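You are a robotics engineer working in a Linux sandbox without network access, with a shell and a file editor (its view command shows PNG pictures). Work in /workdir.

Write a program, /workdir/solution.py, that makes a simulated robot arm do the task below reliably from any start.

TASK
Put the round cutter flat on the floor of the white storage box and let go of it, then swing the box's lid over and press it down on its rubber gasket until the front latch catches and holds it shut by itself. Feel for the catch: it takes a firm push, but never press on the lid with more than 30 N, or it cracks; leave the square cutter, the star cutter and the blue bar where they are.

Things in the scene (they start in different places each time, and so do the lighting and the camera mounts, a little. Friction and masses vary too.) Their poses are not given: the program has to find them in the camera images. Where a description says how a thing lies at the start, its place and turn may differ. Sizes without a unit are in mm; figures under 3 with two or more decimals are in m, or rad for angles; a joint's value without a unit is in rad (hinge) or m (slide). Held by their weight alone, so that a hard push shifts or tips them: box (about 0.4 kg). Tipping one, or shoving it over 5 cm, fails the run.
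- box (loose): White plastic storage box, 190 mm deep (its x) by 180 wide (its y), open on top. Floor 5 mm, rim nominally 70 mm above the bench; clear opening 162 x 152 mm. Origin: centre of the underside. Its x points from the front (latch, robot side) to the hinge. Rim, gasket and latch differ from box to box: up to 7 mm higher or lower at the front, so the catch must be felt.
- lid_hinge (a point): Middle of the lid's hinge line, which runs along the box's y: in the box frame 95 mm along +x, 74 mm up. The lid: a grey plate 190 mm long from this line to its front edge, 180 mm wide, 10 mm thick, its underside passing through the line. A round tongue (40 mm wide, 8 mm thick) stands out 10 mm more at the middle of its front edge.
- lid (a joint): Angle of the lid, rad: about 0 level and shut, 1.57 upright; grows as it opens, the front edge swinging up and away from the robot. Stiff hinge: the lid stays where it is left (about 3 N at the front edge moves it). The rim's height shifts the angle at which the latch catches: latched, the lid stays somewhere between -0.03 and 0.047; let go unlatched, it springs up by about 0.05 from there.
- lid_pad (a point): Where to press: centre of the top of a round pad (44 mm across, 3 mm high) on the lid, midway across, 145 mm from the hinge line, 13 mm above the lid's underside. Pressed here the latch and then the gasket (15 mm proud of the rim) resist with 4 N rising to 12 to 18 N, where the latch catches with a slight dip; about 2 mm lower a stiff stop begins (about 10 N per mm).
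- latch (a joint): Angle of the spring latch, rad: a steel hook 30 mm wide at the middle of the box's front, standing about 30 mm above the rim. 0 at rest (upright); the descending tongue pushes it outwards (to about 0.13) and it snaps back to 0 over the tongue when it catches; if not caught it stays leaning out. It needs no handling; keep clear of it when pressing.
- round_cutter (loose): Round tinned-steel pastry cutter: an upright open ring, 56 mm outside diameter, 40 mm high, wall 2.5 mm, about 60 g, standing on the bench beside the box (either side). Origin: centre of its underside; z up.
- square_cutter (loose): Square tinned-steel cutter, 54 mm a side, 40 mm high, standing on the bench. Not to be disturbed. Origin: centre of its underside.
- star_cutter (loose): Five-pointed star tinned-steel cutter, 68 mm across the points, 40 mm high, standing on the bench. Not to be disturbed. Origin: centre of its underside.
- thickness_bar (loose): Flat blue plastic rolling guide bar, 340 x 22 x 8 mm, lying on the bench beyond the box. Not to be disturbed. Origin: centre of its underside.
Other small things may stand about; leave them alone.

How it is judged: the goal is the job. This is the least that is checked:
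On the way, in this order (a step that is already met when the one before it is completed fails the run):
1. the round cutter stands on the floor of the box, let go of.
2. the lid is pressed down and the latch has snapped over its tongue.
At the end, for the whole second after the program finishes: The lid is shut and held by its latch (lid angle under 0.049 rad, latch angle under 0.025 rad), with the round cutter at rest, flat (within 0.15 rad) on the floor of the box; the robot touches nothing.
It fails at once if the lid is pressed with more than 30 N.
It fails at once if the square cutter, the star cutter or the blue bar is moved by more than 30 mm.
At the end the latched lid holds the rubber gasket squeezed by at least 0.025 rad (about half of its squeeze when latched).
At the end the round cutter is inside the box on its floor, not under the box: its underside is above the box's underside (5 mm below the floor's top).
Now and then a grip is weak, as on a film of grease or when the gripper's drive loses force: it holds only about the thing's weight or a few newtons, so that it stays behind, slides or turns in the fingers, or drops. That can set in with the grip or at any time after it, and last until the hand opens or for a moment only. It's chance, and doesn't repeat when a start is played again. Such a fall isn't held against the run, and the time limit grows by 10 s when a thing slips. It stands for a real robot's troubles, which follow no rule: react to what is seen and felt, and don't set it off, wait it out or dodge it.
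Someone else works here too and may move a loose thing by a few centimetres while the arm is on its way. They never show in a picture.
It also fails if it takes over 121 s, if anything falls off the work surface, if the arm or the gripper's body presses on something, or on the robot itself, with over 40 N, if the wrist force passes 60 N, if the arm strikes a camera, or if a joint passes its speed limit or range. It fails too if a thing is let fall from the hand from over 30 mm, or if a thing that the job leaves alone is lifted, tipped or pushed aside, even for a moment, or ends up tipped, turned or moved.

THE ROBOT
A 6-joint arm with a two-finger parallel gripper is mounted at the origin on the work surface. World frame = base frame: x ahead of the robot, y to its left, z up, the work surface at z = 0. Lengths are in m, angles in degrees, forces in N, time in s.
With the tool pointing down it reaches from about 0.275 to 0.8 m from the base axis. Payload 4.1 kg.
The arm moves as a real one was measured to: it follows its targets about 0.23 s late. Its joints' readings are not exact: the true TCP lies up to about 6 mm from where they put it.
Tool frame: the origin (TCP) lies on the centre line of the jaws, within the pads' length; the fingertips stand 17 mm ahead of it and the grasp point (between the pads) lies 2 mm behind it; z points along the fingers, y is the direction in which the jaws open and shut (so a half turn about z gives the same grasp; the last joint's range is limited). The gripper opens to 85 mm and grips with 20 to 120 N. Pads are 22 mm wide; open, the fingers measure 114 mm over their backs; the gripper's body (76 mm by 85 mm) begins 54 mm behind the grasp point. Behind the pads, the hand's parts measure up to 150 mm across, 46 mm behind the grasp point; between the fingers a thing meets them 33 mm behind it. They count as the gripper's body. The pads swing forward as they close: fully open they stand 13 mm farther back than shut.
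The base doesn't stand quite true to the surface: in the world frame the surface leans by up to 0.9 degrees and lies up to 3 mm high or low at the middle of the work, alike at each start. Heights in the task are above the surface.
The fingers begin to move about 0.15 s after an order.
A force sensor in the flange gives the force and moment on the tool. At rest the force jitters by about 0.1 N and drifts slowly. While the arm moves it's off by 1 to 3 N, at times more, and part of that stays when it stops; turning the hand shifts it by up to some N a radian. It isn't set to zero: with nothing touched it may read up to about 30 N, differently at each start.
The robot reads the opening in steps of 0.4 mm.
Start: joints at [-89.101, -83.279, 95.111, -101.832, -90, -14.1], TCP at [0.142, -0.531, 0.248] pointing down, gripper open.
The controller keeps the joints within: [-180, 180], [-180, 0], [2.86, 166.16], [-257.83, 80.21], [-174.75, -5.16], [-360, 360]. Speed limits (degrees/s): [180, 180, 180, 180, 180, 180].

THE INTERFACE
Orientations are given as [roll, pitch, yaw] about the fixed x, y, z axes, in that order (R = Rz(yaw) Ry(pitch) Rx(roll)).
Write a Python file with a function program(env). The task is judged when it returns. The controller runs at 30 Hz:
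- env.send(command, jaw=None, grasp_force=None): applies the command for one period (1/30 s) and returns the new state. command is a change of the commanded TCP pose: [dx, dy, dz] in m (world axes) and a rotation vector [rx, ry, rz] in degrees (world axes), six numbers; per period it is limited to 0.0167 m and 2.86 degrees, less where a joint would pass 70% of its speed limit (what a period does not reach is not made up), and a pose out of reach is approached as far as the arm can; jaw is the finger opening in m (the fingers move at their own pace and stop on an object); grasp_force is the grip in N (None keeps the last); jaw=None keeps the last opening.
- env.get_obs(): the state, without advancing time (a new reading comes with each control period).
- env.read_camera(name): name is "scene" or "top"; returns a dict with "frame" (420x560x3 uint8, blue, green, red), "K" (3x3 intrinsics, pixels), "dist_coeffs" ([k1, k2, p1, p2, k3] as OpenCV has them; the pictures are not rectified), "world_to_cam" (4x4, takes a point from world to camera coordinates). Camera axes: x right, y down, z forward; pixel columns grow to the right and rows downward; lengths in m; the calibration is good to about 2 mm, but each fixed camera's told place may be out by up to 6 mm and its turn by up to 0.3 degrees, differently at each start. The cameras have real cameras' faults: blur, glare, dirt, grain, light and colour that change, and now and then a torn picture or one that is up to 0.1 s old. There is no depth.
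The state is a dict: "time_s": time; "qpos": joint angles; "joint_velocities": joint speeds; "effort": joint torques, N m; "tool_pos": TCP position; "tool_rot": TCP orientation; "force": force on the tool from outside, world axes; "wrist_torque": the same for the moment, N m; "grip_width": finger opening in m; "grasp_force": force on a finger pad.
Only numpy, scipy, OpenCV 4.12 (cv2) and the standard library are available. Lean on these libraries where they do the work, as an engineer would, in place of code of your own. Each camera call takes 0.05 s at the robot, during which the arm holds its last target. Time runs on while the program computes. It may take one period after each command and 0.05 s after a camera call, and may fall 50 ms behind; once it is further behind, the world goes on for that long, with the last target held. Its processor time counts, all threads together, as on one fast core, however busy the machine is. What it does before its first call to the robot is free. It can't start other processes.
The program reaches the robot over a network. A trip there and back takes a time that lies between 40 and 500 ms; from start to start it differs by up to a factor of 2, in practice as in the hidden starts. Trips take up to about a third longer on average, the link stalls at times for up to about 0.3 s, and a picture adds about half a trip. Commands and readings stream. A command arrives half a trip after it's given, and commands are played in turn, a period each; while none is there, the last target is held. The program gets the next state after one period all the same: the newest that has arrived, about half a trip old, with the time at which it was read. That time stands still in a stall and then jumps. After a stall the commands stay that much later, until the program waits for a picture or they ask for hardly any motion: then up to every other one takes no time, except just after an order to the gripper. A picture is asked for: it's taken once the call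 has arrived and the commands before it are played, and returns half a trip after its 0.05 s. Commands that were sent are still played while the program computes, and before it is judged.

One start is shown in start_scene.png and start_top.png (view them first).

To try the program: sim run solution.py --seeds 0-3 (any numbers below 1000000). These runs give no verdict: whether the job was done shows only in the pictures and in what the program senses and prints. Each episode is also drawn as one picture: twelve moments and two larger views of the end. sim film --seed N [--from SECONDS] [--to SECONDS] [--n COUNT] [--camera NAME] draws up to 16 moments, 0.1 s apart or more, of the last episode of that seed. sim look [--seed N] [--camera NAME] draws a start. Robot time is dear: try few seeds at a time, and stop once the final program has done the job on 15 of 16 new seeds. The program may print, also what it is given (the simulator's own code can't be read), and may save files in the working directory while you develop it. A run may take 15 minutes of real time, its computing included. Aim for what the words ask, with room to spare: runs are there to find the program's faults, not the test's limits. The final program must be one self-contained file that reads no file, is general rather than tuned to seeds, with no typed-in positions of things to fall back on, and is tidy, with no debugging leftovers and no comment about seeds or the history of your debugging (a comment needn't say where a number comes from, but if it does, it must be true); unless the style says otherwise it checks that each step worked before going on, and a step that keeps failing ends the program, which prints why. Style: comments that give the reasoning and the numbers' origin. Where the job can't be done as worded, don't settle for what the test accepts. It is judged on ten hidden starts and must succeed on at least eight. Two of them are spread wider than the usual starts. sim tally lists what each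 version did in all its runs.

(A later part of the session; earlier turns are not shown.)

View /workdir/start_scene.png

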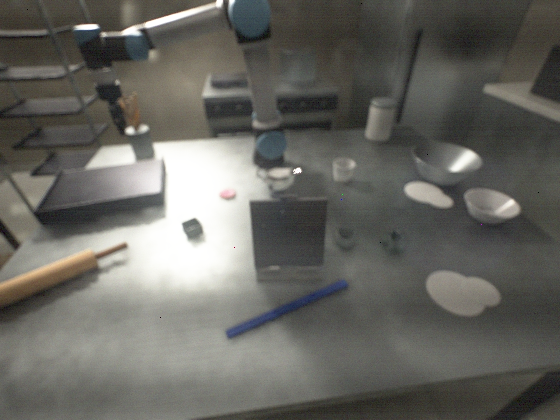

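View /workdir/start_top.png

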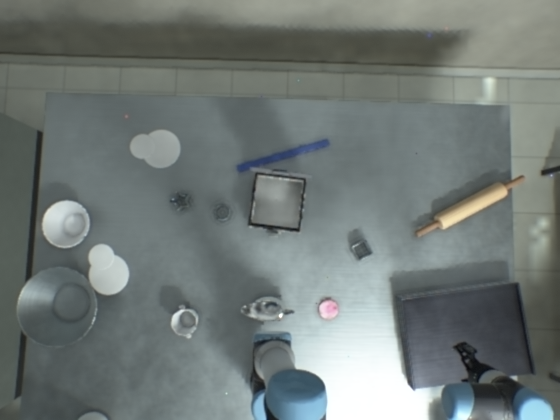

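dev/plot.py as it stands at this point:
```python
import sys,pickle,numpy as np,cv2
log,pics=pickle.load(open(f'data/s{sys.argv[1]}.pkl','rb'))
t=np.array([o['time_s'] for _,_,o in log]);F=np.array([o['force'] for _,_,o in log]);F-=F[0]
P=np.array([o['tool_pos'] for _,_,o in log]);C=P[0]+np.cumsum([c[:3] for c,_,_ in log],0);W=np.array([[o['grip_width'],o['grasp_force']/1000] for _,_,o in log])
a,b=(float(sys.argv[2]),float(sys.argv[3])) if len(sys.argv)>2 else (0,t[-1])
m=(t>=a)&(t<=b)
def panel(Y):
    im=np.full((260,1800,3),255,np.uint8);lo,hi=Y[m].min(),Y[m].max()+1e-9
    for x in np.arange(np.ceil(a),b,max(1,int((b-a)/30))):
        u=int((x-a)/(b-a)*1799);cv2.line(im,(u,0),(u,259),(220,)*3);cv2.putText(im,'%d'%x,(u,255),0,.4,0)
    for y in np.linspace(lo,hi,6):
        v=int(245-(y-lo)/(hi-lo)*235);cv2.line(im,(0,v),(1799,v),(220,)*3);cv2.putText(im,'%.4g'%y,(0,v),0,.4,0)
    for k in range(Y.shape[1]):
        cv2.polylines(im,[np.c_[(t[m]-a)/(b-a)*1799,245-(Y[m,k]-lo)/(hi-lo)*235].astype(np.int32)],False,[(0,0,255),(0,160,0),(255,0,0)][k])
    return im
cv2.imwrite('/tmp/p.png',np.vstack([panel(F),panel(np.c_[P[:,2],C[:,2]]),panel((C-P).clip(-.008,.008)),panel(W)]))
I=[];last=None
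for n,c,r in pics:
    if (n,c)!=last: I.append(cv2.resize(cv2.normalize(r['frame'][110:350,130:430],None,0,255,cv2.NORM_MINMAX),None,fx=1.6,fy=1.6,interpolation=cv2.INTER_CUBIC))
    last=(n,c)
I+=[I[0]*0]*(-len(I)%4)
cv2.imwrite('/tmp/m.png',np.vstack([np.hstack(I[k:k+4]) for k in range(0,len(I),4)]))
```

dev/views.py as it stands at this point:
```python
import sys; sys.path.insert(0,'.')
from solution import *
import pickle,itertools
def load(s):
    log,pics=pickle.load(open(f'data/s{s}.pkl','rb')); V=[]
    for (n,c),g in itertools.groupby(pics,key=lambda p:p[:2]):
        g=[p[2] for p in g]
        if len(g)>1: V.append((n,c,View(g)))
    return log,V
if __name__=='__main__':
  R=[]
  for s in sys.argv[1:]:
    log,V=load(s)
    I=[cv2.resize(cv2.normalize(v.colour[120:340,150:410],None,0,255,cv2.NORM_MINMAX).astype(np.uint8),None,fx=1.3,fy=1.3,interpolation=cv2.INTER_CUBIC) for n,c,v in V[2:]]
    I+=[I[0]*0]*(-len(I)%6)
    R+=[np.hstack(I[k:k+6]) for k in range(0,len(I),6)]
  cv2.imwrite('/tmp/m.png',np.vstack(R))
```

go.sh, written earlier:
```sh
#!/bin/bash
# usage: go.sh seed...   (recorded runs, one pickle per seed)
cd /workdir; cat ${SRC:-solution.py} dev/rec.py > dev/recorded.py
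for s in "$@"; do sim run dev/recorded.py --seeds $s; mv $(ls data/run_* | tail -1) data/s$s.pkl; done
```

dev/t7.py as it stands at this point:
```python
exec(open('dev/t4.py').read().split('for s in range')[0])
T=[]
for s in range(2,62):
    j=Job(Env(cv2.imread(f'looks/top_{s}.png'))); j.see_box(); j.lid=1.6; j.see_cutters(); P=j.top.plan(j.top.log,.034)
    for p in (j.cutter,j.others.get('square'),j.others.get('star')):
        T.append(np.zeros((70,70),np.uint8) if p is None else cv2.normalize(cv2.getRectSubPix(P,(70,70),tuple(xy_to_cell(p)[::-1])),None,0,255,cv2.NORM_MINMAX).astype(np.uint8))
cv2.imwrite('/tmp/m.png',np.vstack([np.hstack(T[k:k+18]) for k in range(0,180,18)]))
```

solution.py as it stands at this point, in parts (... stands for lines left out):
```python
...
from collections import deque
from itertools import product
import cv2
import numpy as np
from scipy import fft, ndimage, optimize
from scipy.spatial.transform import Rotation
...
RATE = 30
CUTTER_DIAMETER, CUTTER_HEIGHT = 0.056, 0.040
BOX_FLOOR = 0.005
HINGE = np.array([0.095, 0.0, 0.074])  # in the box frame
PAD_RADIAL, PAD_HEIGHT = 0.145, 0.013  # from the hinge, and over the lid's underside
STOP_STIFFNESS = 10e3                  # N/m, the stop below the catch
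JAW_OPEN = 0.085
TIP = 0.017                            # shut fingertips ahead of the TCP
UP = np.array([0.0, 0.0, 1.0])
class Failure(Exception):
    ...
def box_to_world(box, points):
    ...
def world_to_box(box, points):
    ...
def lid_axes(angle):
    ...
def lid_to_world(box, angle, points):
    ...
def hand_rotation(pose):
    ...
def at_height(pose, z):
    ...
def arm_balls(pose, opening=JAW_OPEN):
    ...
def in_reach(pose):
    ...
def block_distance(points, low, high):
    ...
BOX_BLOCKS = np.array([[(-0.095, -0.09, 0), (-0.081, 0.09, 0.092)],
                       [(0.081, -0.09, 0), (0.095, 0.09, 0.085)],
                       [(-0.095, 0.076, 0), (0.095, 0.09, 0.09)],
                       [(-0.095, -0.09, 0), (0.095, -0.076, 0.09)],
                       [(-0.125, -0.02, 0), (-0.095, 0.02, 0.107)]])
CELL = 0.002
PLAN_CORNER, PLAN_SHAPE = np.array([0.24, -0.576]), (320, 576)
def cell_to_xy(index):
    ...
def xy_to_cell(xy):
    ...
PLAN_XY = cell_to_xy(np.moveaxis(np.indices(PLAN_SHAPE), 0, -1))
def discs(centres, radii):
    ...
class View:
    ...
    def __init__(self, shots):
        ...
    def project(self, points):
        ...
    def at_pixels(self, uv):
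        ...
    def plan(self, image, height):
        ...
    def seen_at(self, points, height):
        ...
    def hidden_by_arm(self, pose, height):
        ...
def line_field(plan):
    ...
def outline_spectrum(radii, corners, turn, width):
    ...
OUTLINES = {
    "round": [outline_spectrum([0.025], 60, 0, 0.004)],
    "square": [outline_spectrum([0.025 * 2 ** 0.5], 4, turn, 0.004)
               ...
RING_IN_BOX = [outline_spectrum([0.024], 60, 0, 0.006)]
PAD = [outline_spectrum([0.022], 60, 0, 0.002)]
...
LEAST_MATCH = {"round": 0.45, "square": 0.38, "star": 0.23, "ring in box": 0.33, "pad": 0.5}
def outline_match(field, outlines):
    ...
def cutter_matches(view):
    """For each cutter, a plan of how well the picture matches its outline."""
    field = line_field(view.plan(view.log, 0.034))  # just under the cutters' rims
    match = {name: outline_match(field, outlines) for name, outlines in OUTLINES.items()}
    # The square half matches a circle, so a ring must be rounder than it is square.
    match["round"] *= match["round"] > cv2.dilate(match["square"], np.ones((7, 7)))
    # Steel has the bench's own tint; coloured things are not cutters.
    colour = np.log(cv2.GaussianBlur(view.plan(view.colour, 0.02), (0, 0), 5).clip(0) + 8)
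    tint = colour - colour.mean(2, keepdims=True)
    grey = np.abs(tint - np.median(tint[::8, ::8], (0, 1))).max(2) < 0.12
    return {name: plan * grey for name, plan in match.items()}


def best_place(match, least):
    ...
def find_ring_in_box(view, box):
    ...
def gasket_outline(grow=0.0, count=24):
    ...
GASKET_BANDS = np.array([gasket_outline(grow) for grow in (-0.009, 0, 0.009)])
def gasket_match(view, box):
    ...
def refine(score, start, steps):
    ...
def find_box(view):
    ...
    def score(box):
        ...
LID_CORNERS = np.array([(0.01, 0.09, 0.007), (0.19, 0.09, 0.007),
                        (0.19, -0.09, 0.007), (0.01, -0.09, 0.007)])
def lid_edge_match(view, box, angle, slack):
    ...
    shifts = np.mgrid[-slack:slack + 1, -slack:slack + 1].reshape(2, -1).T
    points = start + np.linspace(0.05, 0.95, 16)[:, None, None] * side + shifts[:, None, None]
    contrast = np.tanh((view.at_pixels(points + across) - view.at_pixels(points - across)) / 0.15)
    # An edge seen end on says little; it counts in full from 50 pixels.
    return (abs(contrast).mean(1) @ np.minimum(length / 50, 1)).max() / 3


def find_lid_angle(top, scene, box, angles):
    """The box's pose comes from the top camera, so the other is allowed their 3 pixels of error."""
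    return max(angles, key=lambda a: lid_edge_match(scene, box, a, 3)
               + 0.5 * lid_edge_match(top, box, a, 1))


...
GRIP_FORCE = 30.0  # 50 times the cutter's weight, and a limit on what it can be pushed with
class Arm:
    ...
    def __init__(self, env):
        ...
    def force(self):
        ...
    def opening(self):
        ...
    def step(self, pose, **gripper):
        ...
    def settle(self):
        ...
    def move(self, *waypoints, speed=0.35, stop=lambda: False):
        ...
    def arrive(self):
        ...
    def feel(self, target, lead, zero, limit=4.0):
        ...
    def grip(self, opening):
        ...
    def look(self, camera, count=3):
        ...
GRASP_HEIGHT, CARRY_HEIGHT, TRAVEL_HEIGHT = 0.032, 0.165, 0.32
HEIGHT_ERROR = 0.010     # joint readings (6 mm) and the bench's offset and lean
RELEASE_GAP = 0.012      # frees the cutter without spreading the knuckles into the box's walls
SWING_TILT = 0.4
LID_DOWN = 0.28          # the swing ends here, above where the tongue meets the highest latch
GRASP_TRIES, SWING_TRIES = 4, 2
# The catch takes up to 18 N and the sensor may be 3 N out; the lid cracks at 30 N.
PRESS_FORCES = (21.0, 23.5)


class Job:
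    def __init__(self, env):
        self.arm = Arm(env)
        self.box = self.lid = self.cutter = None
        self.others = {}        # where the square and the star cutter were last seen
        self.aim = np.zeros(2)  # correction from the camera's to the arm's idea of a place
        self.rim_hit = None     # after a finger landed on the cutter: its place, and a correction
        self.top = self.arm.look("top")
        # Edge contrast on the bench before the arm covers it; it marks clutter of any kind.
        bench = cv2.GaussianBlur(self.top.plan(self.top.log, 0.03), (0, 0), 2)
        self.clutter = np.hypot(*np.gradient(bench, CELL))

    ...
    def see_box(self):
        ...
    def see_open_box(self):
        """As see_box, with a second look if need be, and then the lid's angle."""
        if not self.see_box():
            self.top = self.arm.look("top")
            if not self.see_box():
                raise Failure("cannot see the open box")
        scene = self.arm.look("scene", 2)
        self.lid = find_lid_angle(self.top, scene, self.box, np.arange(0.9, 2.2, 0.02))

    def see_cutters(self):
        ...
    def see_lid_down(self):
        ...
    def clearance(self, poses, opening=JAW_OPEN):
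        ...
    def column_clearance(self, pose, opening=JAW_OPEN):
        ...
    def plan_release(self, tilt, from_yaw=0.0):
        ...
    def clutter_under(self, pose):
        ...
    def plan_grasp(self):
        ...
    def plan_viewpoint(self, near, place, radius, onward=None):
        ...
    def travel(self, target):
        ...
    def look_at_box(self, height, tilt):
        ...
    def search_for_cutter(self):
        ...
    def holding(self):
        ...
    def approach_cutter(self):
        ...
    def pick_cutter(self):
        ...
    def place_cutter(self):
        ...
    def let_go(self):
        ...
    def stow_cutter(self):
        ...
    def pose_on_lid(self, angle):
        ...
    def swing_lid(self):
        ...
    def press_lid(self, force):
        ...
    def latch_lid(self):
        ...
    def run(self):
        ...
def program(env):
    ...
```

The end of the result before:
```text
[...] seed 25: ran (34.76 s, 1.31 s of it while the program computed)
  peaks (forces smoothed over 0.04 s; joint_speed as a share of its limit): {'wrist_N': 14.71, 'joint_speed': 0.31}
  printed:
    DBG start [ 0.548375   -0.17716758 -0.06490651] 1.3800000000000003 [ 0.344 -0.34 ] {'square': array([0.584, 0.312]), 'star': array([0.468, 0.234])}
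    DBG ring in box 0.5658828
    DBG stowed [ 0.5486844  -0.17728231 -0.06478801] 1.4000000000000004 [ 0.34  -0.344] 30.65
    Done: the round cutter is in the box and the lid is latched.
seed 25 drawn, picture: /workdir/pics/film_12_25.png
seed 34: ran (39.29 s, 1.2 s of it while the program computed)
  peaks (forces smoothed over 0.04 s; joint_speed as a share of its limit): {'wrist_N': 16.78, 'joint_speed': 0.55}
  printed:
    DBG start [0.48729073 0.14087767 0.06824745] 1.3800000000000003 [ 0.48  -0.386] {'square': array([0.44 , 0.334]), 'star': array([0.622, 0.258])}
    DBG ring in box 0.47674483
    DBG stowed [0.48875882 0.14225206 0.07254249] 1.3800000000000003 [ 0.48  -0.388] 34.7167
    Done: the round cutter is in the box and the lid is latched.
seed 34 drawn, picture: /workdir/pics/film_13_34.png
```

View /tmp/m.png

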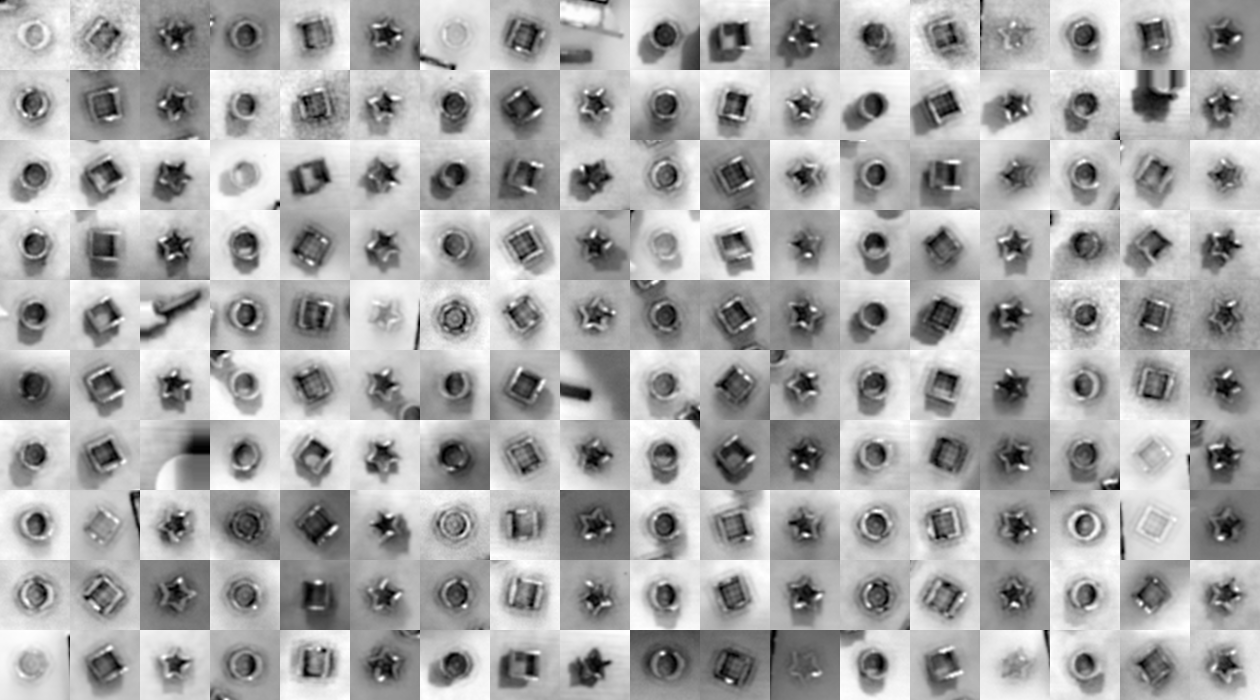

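```bash
cd /workdir; python3 dev/plot.py 21; cat > dev/t8.py <<'E'
from views import *
R=[]
for s in sys.argv[1:]:
    log,V=load(s); box,_=find_box(V[0][2]); row=[]
    for n,c,v in V:
        uv=v.project(np.r_[box[:2]+[.03,0],.12]); w=(170,110)
        row.append(cv2.resize(cv2.normalize(cv2.getRectSubPix(v.log,w,tuple(uv)),None,0,255,cv2.NORM_MINMAX).astype(np.uint8),None,fx=2,fy=2,interpolation=cv2.INTER_CUBIC))
    R.append(np.hstack(row[:6]))
    tops=[v for n,c,v in V if c=='top'];sc=[v for n,c,v in V if c=='scene'];A=np.arange(1.2,1.7,.04)
    for t,c in ((tops[0],sc[0]),(tops[3],sc[1])):
        b=find_box(t)[0];print(np.round([[lid_edge_match(c,b,a,3),lid_edge_match(t,b,a,1)] for a in A],2).T)
cv2.imwrite('/tmp/m.png',np.vstack(R))
E
python3 dev/t8.py 21 23 34
```

View /tmp/p.png

View /tmp/m.png

```text
[[0.6  0.63 0.68 0.77 0.86 0.88 0.91 0.9  0.91 0.91 0.88 0.68 0.63]
 [0.23 0.23 0.23 0.3  0.33 0.33 0.34 0.2  0.3  0.31 0.15 0.1  0.1 ]]
[[0.59 0.6  0.67 0.72 0.77 0.86 0.88 0.88 0.88 0.87 0.83 0.64 0.6 ]
 [0.21 0.19 0.17 0.3  0.32 0.33 0.31 0.25 0.34 0.35 0.14 0.1  0.08]]
[[0.73 0.77 0.79 0.82 0.82 0.92 0.94 0.96 0.96 0.96 0.95 0.94 0.73]
 [0.22 0.22 0.22 0.2  0.35 0.36 0.37 0.3  0.34 0.29 0.14 0.11 0.12]]
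[[0.67 0.72 0.76 0.8  0.83 0.85 0.92 0.95 0.96 0.96 0.96 0.94 0.7 ]
 [0.25 0.23 0.2  0.18 0.35 0.35 0.38 0.31 0.36 0.34 0.13 0.1  0.09]]
[[0.75 0.78 0.82 0.84 0.85 0.87 0.87 0.85 0.83 0.77 0.67 0.62 0.57]
 [0.22 0.17 0.16 0.22 0.37 0.35 0.32 0.25 0.19 0.15 0.14 0.18 0.19]]
[[0.79 0.81 0.83 0.86 0.9  0.91 0.9  0.9  0.87 0.84 0.66 0.59 0.58]
 [0.26 0.24 0.21 0.24 0.38 0.35 0.29 0.28 0.2  0.2  0.19 0.21 0.22]]
```

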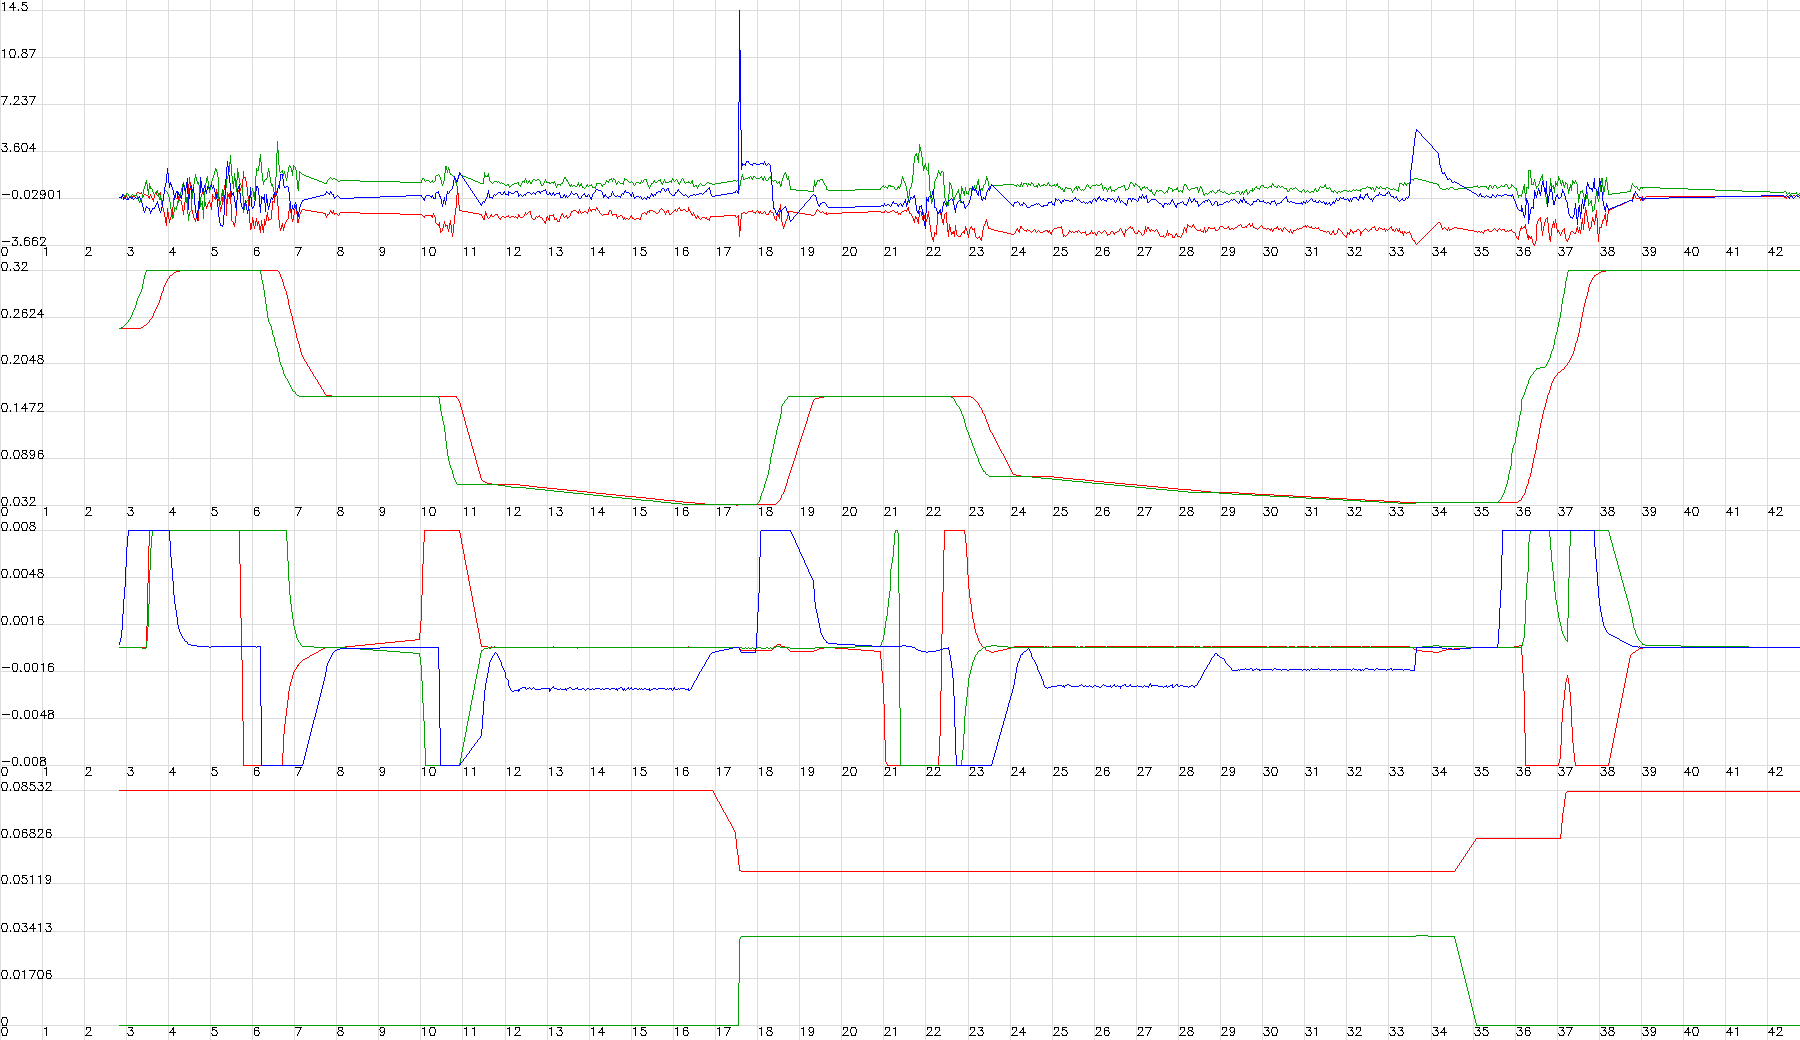

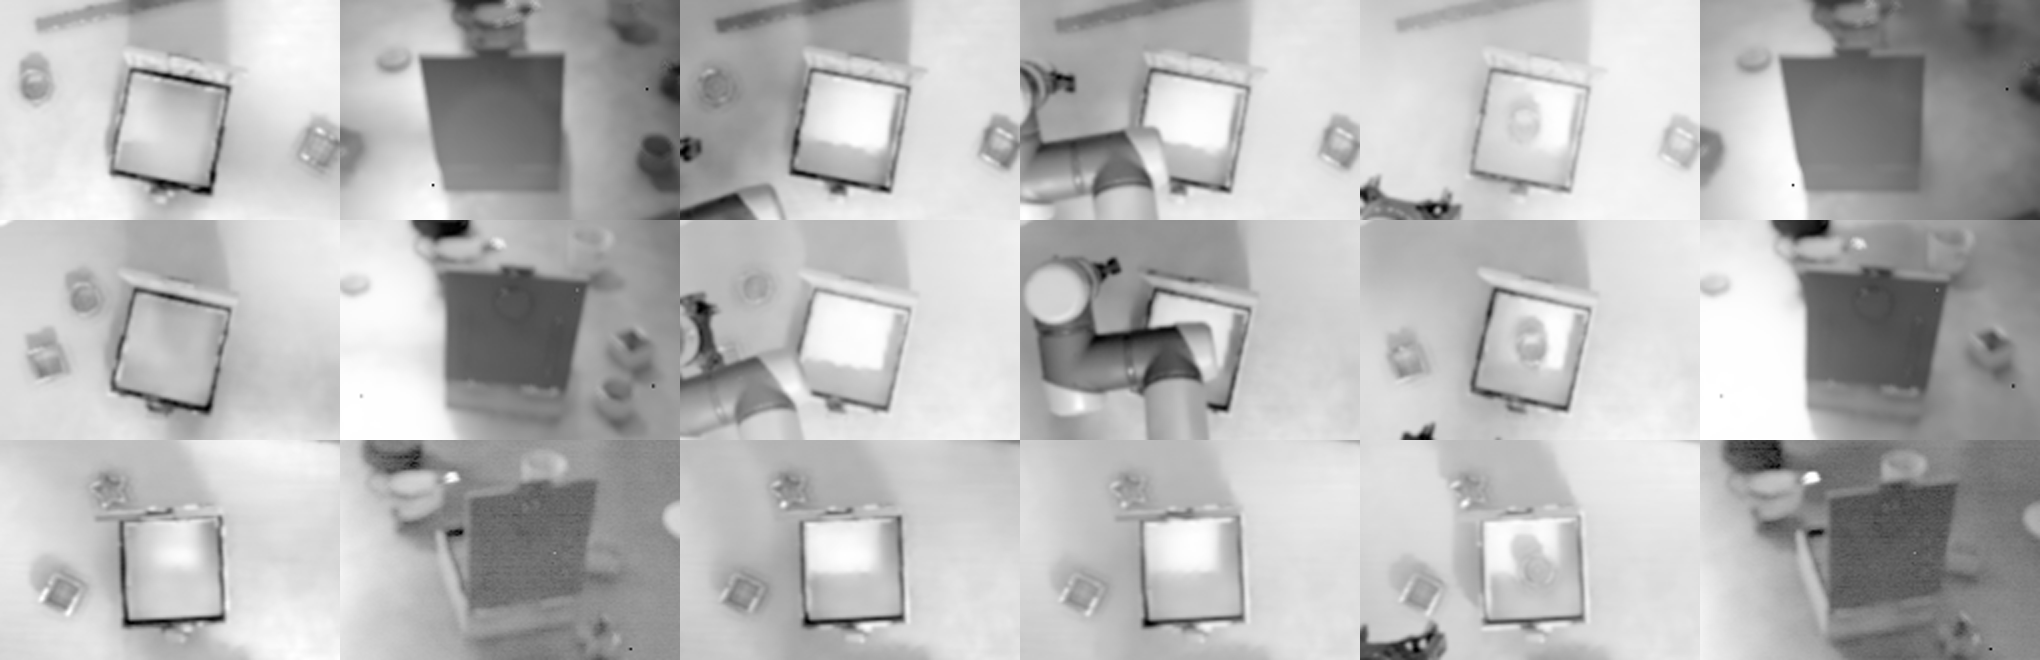

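```bash
cd /workdir; cat > dev/t9.py <<'E'
from views import *
import glob
D={}
for s in (0,1,4,12,6,21,25,34):
    log,V=load(s); tops=[(n,v) for n,c,v in V if c=='top']; p=best_place(cutter_matches(tops[0][1])['round']*~discs([np.zeros(2)],.31),0)
    D[s]=(p,tops[0][1],tops[1][1])
def lf(plan,gw,hp):
    if hp: plan=plan-cv2.GaussianBlur(plan,(0,0),hp)
    smooth = cv2.GaussianBlur(plan, (0, 0), 1.0)
    dx, dy, dxx, dyy, dxy = (cv2.Sobel(smooth, cv2.CV_32F, j, i) for i, j in ((1, 0), (0, 1), (2, 0), (0, 2), (1, 1)))
    field = gw*((dx + 1j * dy) / 8) ** 2 + (dxx - dyy + 2j * dxy) * (dxx + dyy) / 4
    e = np.abs(field)
    return field / (e + 4 * np.median(e) + .15 * cv2.GaussianBlur(e, (0, 0), 6))
for gw,hp,r,w in [(1,0,.025,.004),(1,3,.025,.004),(1,3,.026,.002),(1,0,.026,.002),(0,0,.026,.003),(1,2,.027,.003),(1,3,.024,.006)]:
    K=[outline_spectrum([r],60,0,w)]
    print(gw,hp,r,w,[np.rint(1000*np.array([best_place(outline_match(lf(v.plan(v.log,.034),gw,hp),K)*discs([p],.02),0)-p for v in vs])).astype(int).ravel().tolist() for p,*vs in D.values()])
T=[]
for p,*vs in D.values():
    col=[]
    for v in vs:
        im=cv2.resize(cv2.normalize(cv2.getRectSubPix(v.plan(v.log,.034),(51,51),tuple(xy_to_cell(p)[::-1])),None,0,255,cv2.NORM_MINMAX).astype(np.uint8),None,fx=4,fy=4,interpolation=cv2.INTER_CUBIC)
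        for a in np.arange(12)*np.pi/6: cv2.circle(im,(int(102+54*np.cos(a)),int(102+54*np.sin(a))),1,255)
        col.append(im)
    T.append(np.vstack(col))
A=cv2.cvtColor(np.hstack(T),cv2.COLOR_GRAY2BGR)
B=[]
for s in (21,23):
    log,V=load(s); n,c,v=V[3]; o=log[n-1][2]; e=Rotation.from_euler('xyz',o['tool_rot'],degrees=True)
    pose=np.r_[o['tool_pos'],np.radians(o['tool_rot'][2]),-np.radians(o['tool_rot'][1])]; print(find_box(v),find_box(V[0][2]))
    im=cv2.resize(v.colour.astype(np.uint8),None,fx=3,fy=3,interpolation=cv2.INTER_CUBIC)
    for c,r in zip(*arm_balls(pose,.056)): cv2.circle(im,tuple(np.int32(3*v.project(c)+1)),int(3*385*r/(1.34-c[2])),(0,0,255))
    B.append(im[400:1000,350:350+816])
cv2.imwrite('/tmp/m.png',np.vstack([A,np.hstack(B)]))
E
python3 dev/t9.py
```

View /tmp/m.png

```text
1 0 0.025 0.004 [[0, 0, -2, 0], [0, 0, 0, 0], [0, 0, -2, 0], [0, 0, 0, 0], [0, 0, 0, -4], [0, 0, -8, -2], [0, 0, -4, -4], [0, 0, 0, -2]]
1 3 0.025 0.004 [[0, 0, -2, 0], [0, 0, 0, 0], [0, 0, -2, 0], [0, 0, 0, 0], [2, 2, 0, -2], [0, -2, -8, -2], [-2, 0, -2, 0], [0, 2, 0, 2]]
1 3 0.026 0.002 [[-2, 0, -4, 0], [0, 0, 0, 0], [0, -2, 2, -2], [0, 2, 0, 2], [2, 2, 2, 2], [2, 0, -8, -2], [0, 2, -2, 2], [0, 4, 0, 4]]
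1 0 0.026 0.002 [[0, 0, -4, -2], [0, 0, 0, 0], [0, 0, -4, -2], [0, 2, 0, 2], [0, 2, 0, -6], [0, 2, -8, -4], [0, 2, -2, 2], [0, -2, 0, -4]]
0 0 0.026 0.003 [[0, 0, -2, 0], [-2, 2, 0, 2], [0, -2, 0, -2], [0, 6, 0, 6], [2, 4, 0, -10], [2, -4, -8, -2], [0, 2, 0, 2], [0, -2, 0, -4]]
1 2 0.027 0.003 [[0, 2, -2, 2], [0, 0, 0, 0], [-2, 0, 0, 0], [0, 0, 0, 2], [2, 4, 0, 0], [0, -2, -8, -2], [-2, 0, -2, 2], [0, 4, 0, 4]]
1 3 0.024 0.006 [[0, 0, -2, 0], [0, 0, 0, 0], [0, 2, -2, 2], [0, -2, 0, -2], [2, 2, 0, -2], [0, 0, -6, -2], [-2, 0, -4, -2], [0, 2, 0, 2]]
(array([ 0.53887151, -0.00939748, -0.20673856]), np.float32(0.54988784)) (array([ 0.53789663, -0.00869399, -0.22100676]), np.float32(0.7553728))
(array([ 0.51654063,  0.07300375, -0.20532213]), np.float32(0.44430542)) (array([ 0.51580143,  0.07182543, -0.20555198]), np.float32(0.7583086))
```

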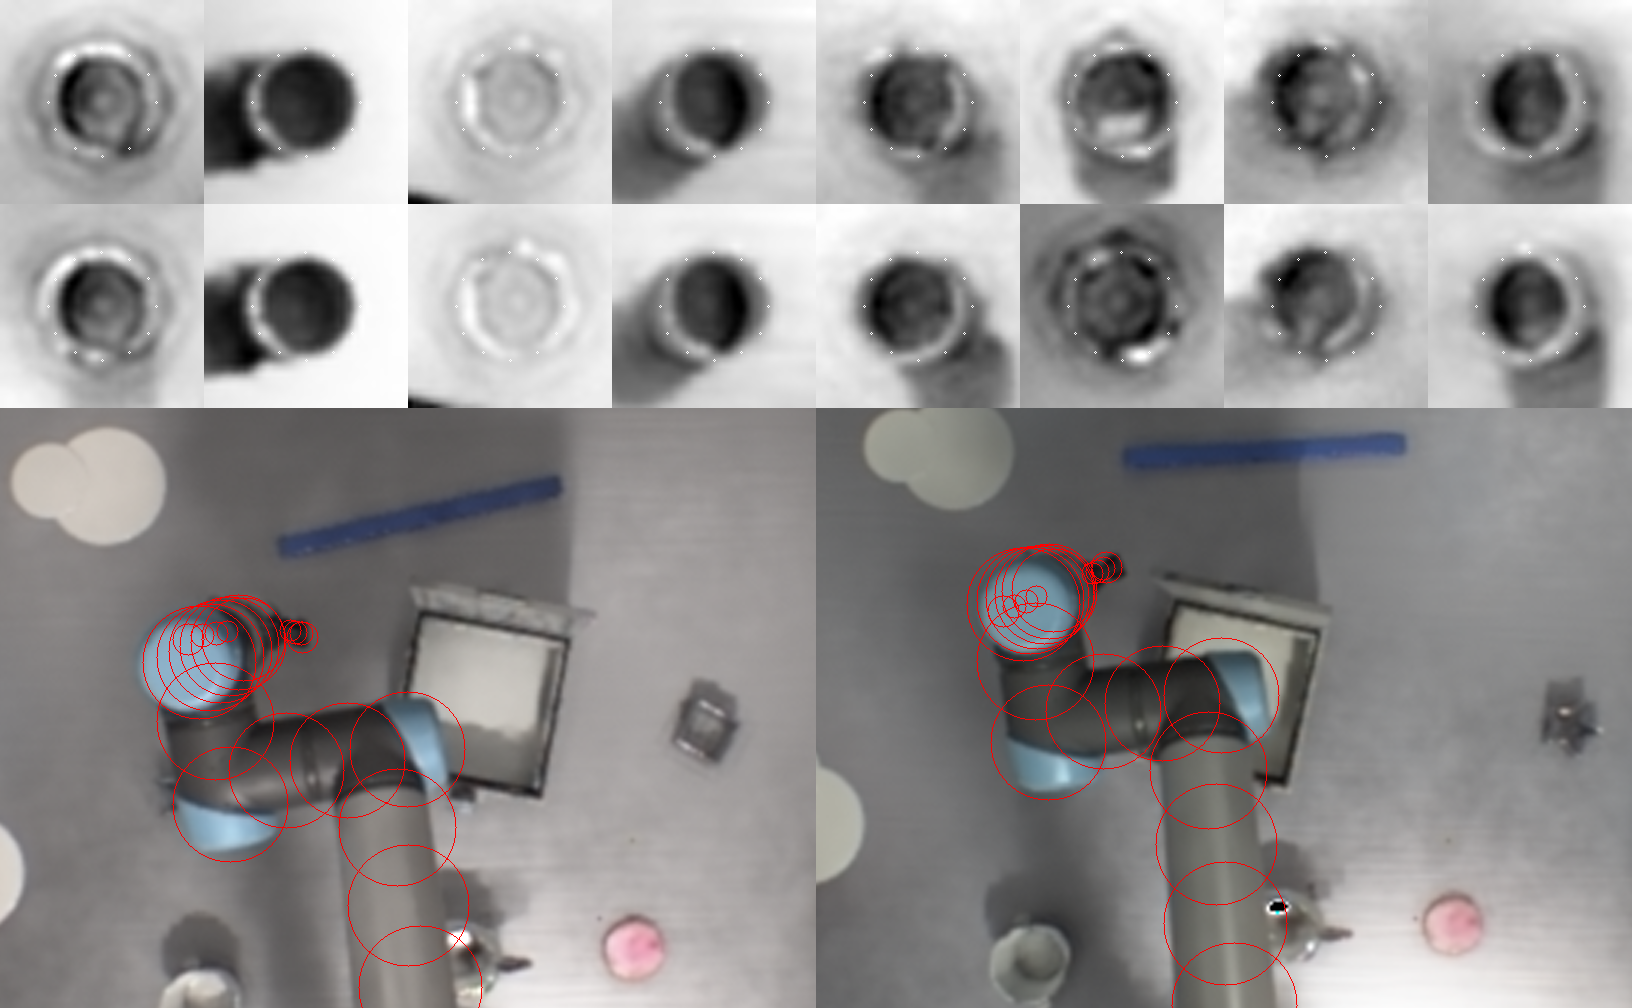

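```bash
cd /workdir; python3 - <<'E'
s=open('solution.py').read()
def rep(a,b):
    global s
    assert s.count(a)==1,(s.count(a),a); s=s.replace(a,b)
rep('''    return max(angles, key=lambda a: lid_edge_match(scene, box, a, 3)
               + 0.5 * lid_edge_match(top, box, a, 1))
''','''    angles = np.arange(1.0, 2.2, 0.02)  # open; lower down, the box's own edges match as well
    match = [lid_edge_match(scene, box, a, 3) + 0.5 * lid_edge_match(top, box, a, 1) for a in angles]
    # That slack and the lid's thickness flatten the peak; smoothing finds its middle.
    return angles[ndimage.gaussian_filter1d(match, 2.5, mode="nearest").argmax()]
''')
rep("def find_lid_angle(top, scene, box, angles):","def find_lid_angle(top, scene, box):")
rep("self.box, np.arange(0.9, 2.2, 0.02))","self.box)")
rep("push > 6:","push > 7:")
rep('''    # Steel has the bench's own tint''','''    # The ends of long things match the thin star and square too, but a cutter stands alone.
    around = cv2.circle(np.zeros((65, 65), np.float32), (32, 32), 28, 1, 6)
    busy = cv2.filter2D(np.abs(field), -1, around / around.sum())
    for name in ("square", "star"):
        match[name] *= 1.25 - busy
    # Steel has the bench's own tint''')
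open('solution.py','w').write(s)
t=s.replace("PRESS_FORCES = (21.0, 23.5)","PRESS_FORCES = (11.5, 21.0)").replace("self.aim = np.zeros(2) ","self.aim = np.array([0,0.019]) ")
open('dev/inj.py','w').write(t)
E
cat >> dev/t7.py <<'E'
E
sed -i 's/^    for p in (j.cutter/    m=cutter_matches(j.top); Q.append([m[k][tuple(np.rint(xy_to_cell(j.others[k])).astype(int))] if k in j.others else 0 for k in ("square","star")])\n&/; s/^T=\[\]/T=[];Q=[]/' dev/t7.py; echo 'print(np.sort(Q,0)[:6].T)' >> dev/t7.py; python3 dev/t7.py; SRC=dev/inj.py dev/go.sh 14
```

View /tmp/m.png

```text
[[0.38824877 0.4052893  0.41424352 0.418503   0.42439064 0.42787316]
 [0.23303068 0.23516609 0.24356236 0.25526288 0.2599184  0.27092692]]
seed 14: ran (48.11 s, 1.86 s of it while the program computed)
  peaks (forces smoothed over 0.04 s; joint_speed as a share of its limit): {'wrist_N': 10.22, 'joint_speed': 0.45}
  printed:
    DBG start [0.59864415 0.04223791 0.18750934] 1.4800000000000004 [ 0.572 -0.22 ] {'square': array([0.594, 0.286]), 'star': array([0.476, 0.276])}
    the fingers closed to 34 mm, not on the cutter's middle
    a finger landed on the cutter
    the fingers closed to 50 mm, not on the cutter's middle
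    the fingers closed to 50 mm, not on the cutter's middle
    Stopped: the round cutter is not in the box after 4 tries.
seed 14 drawn, picture: /workdir/pics/film_14_14.png
1 run
```

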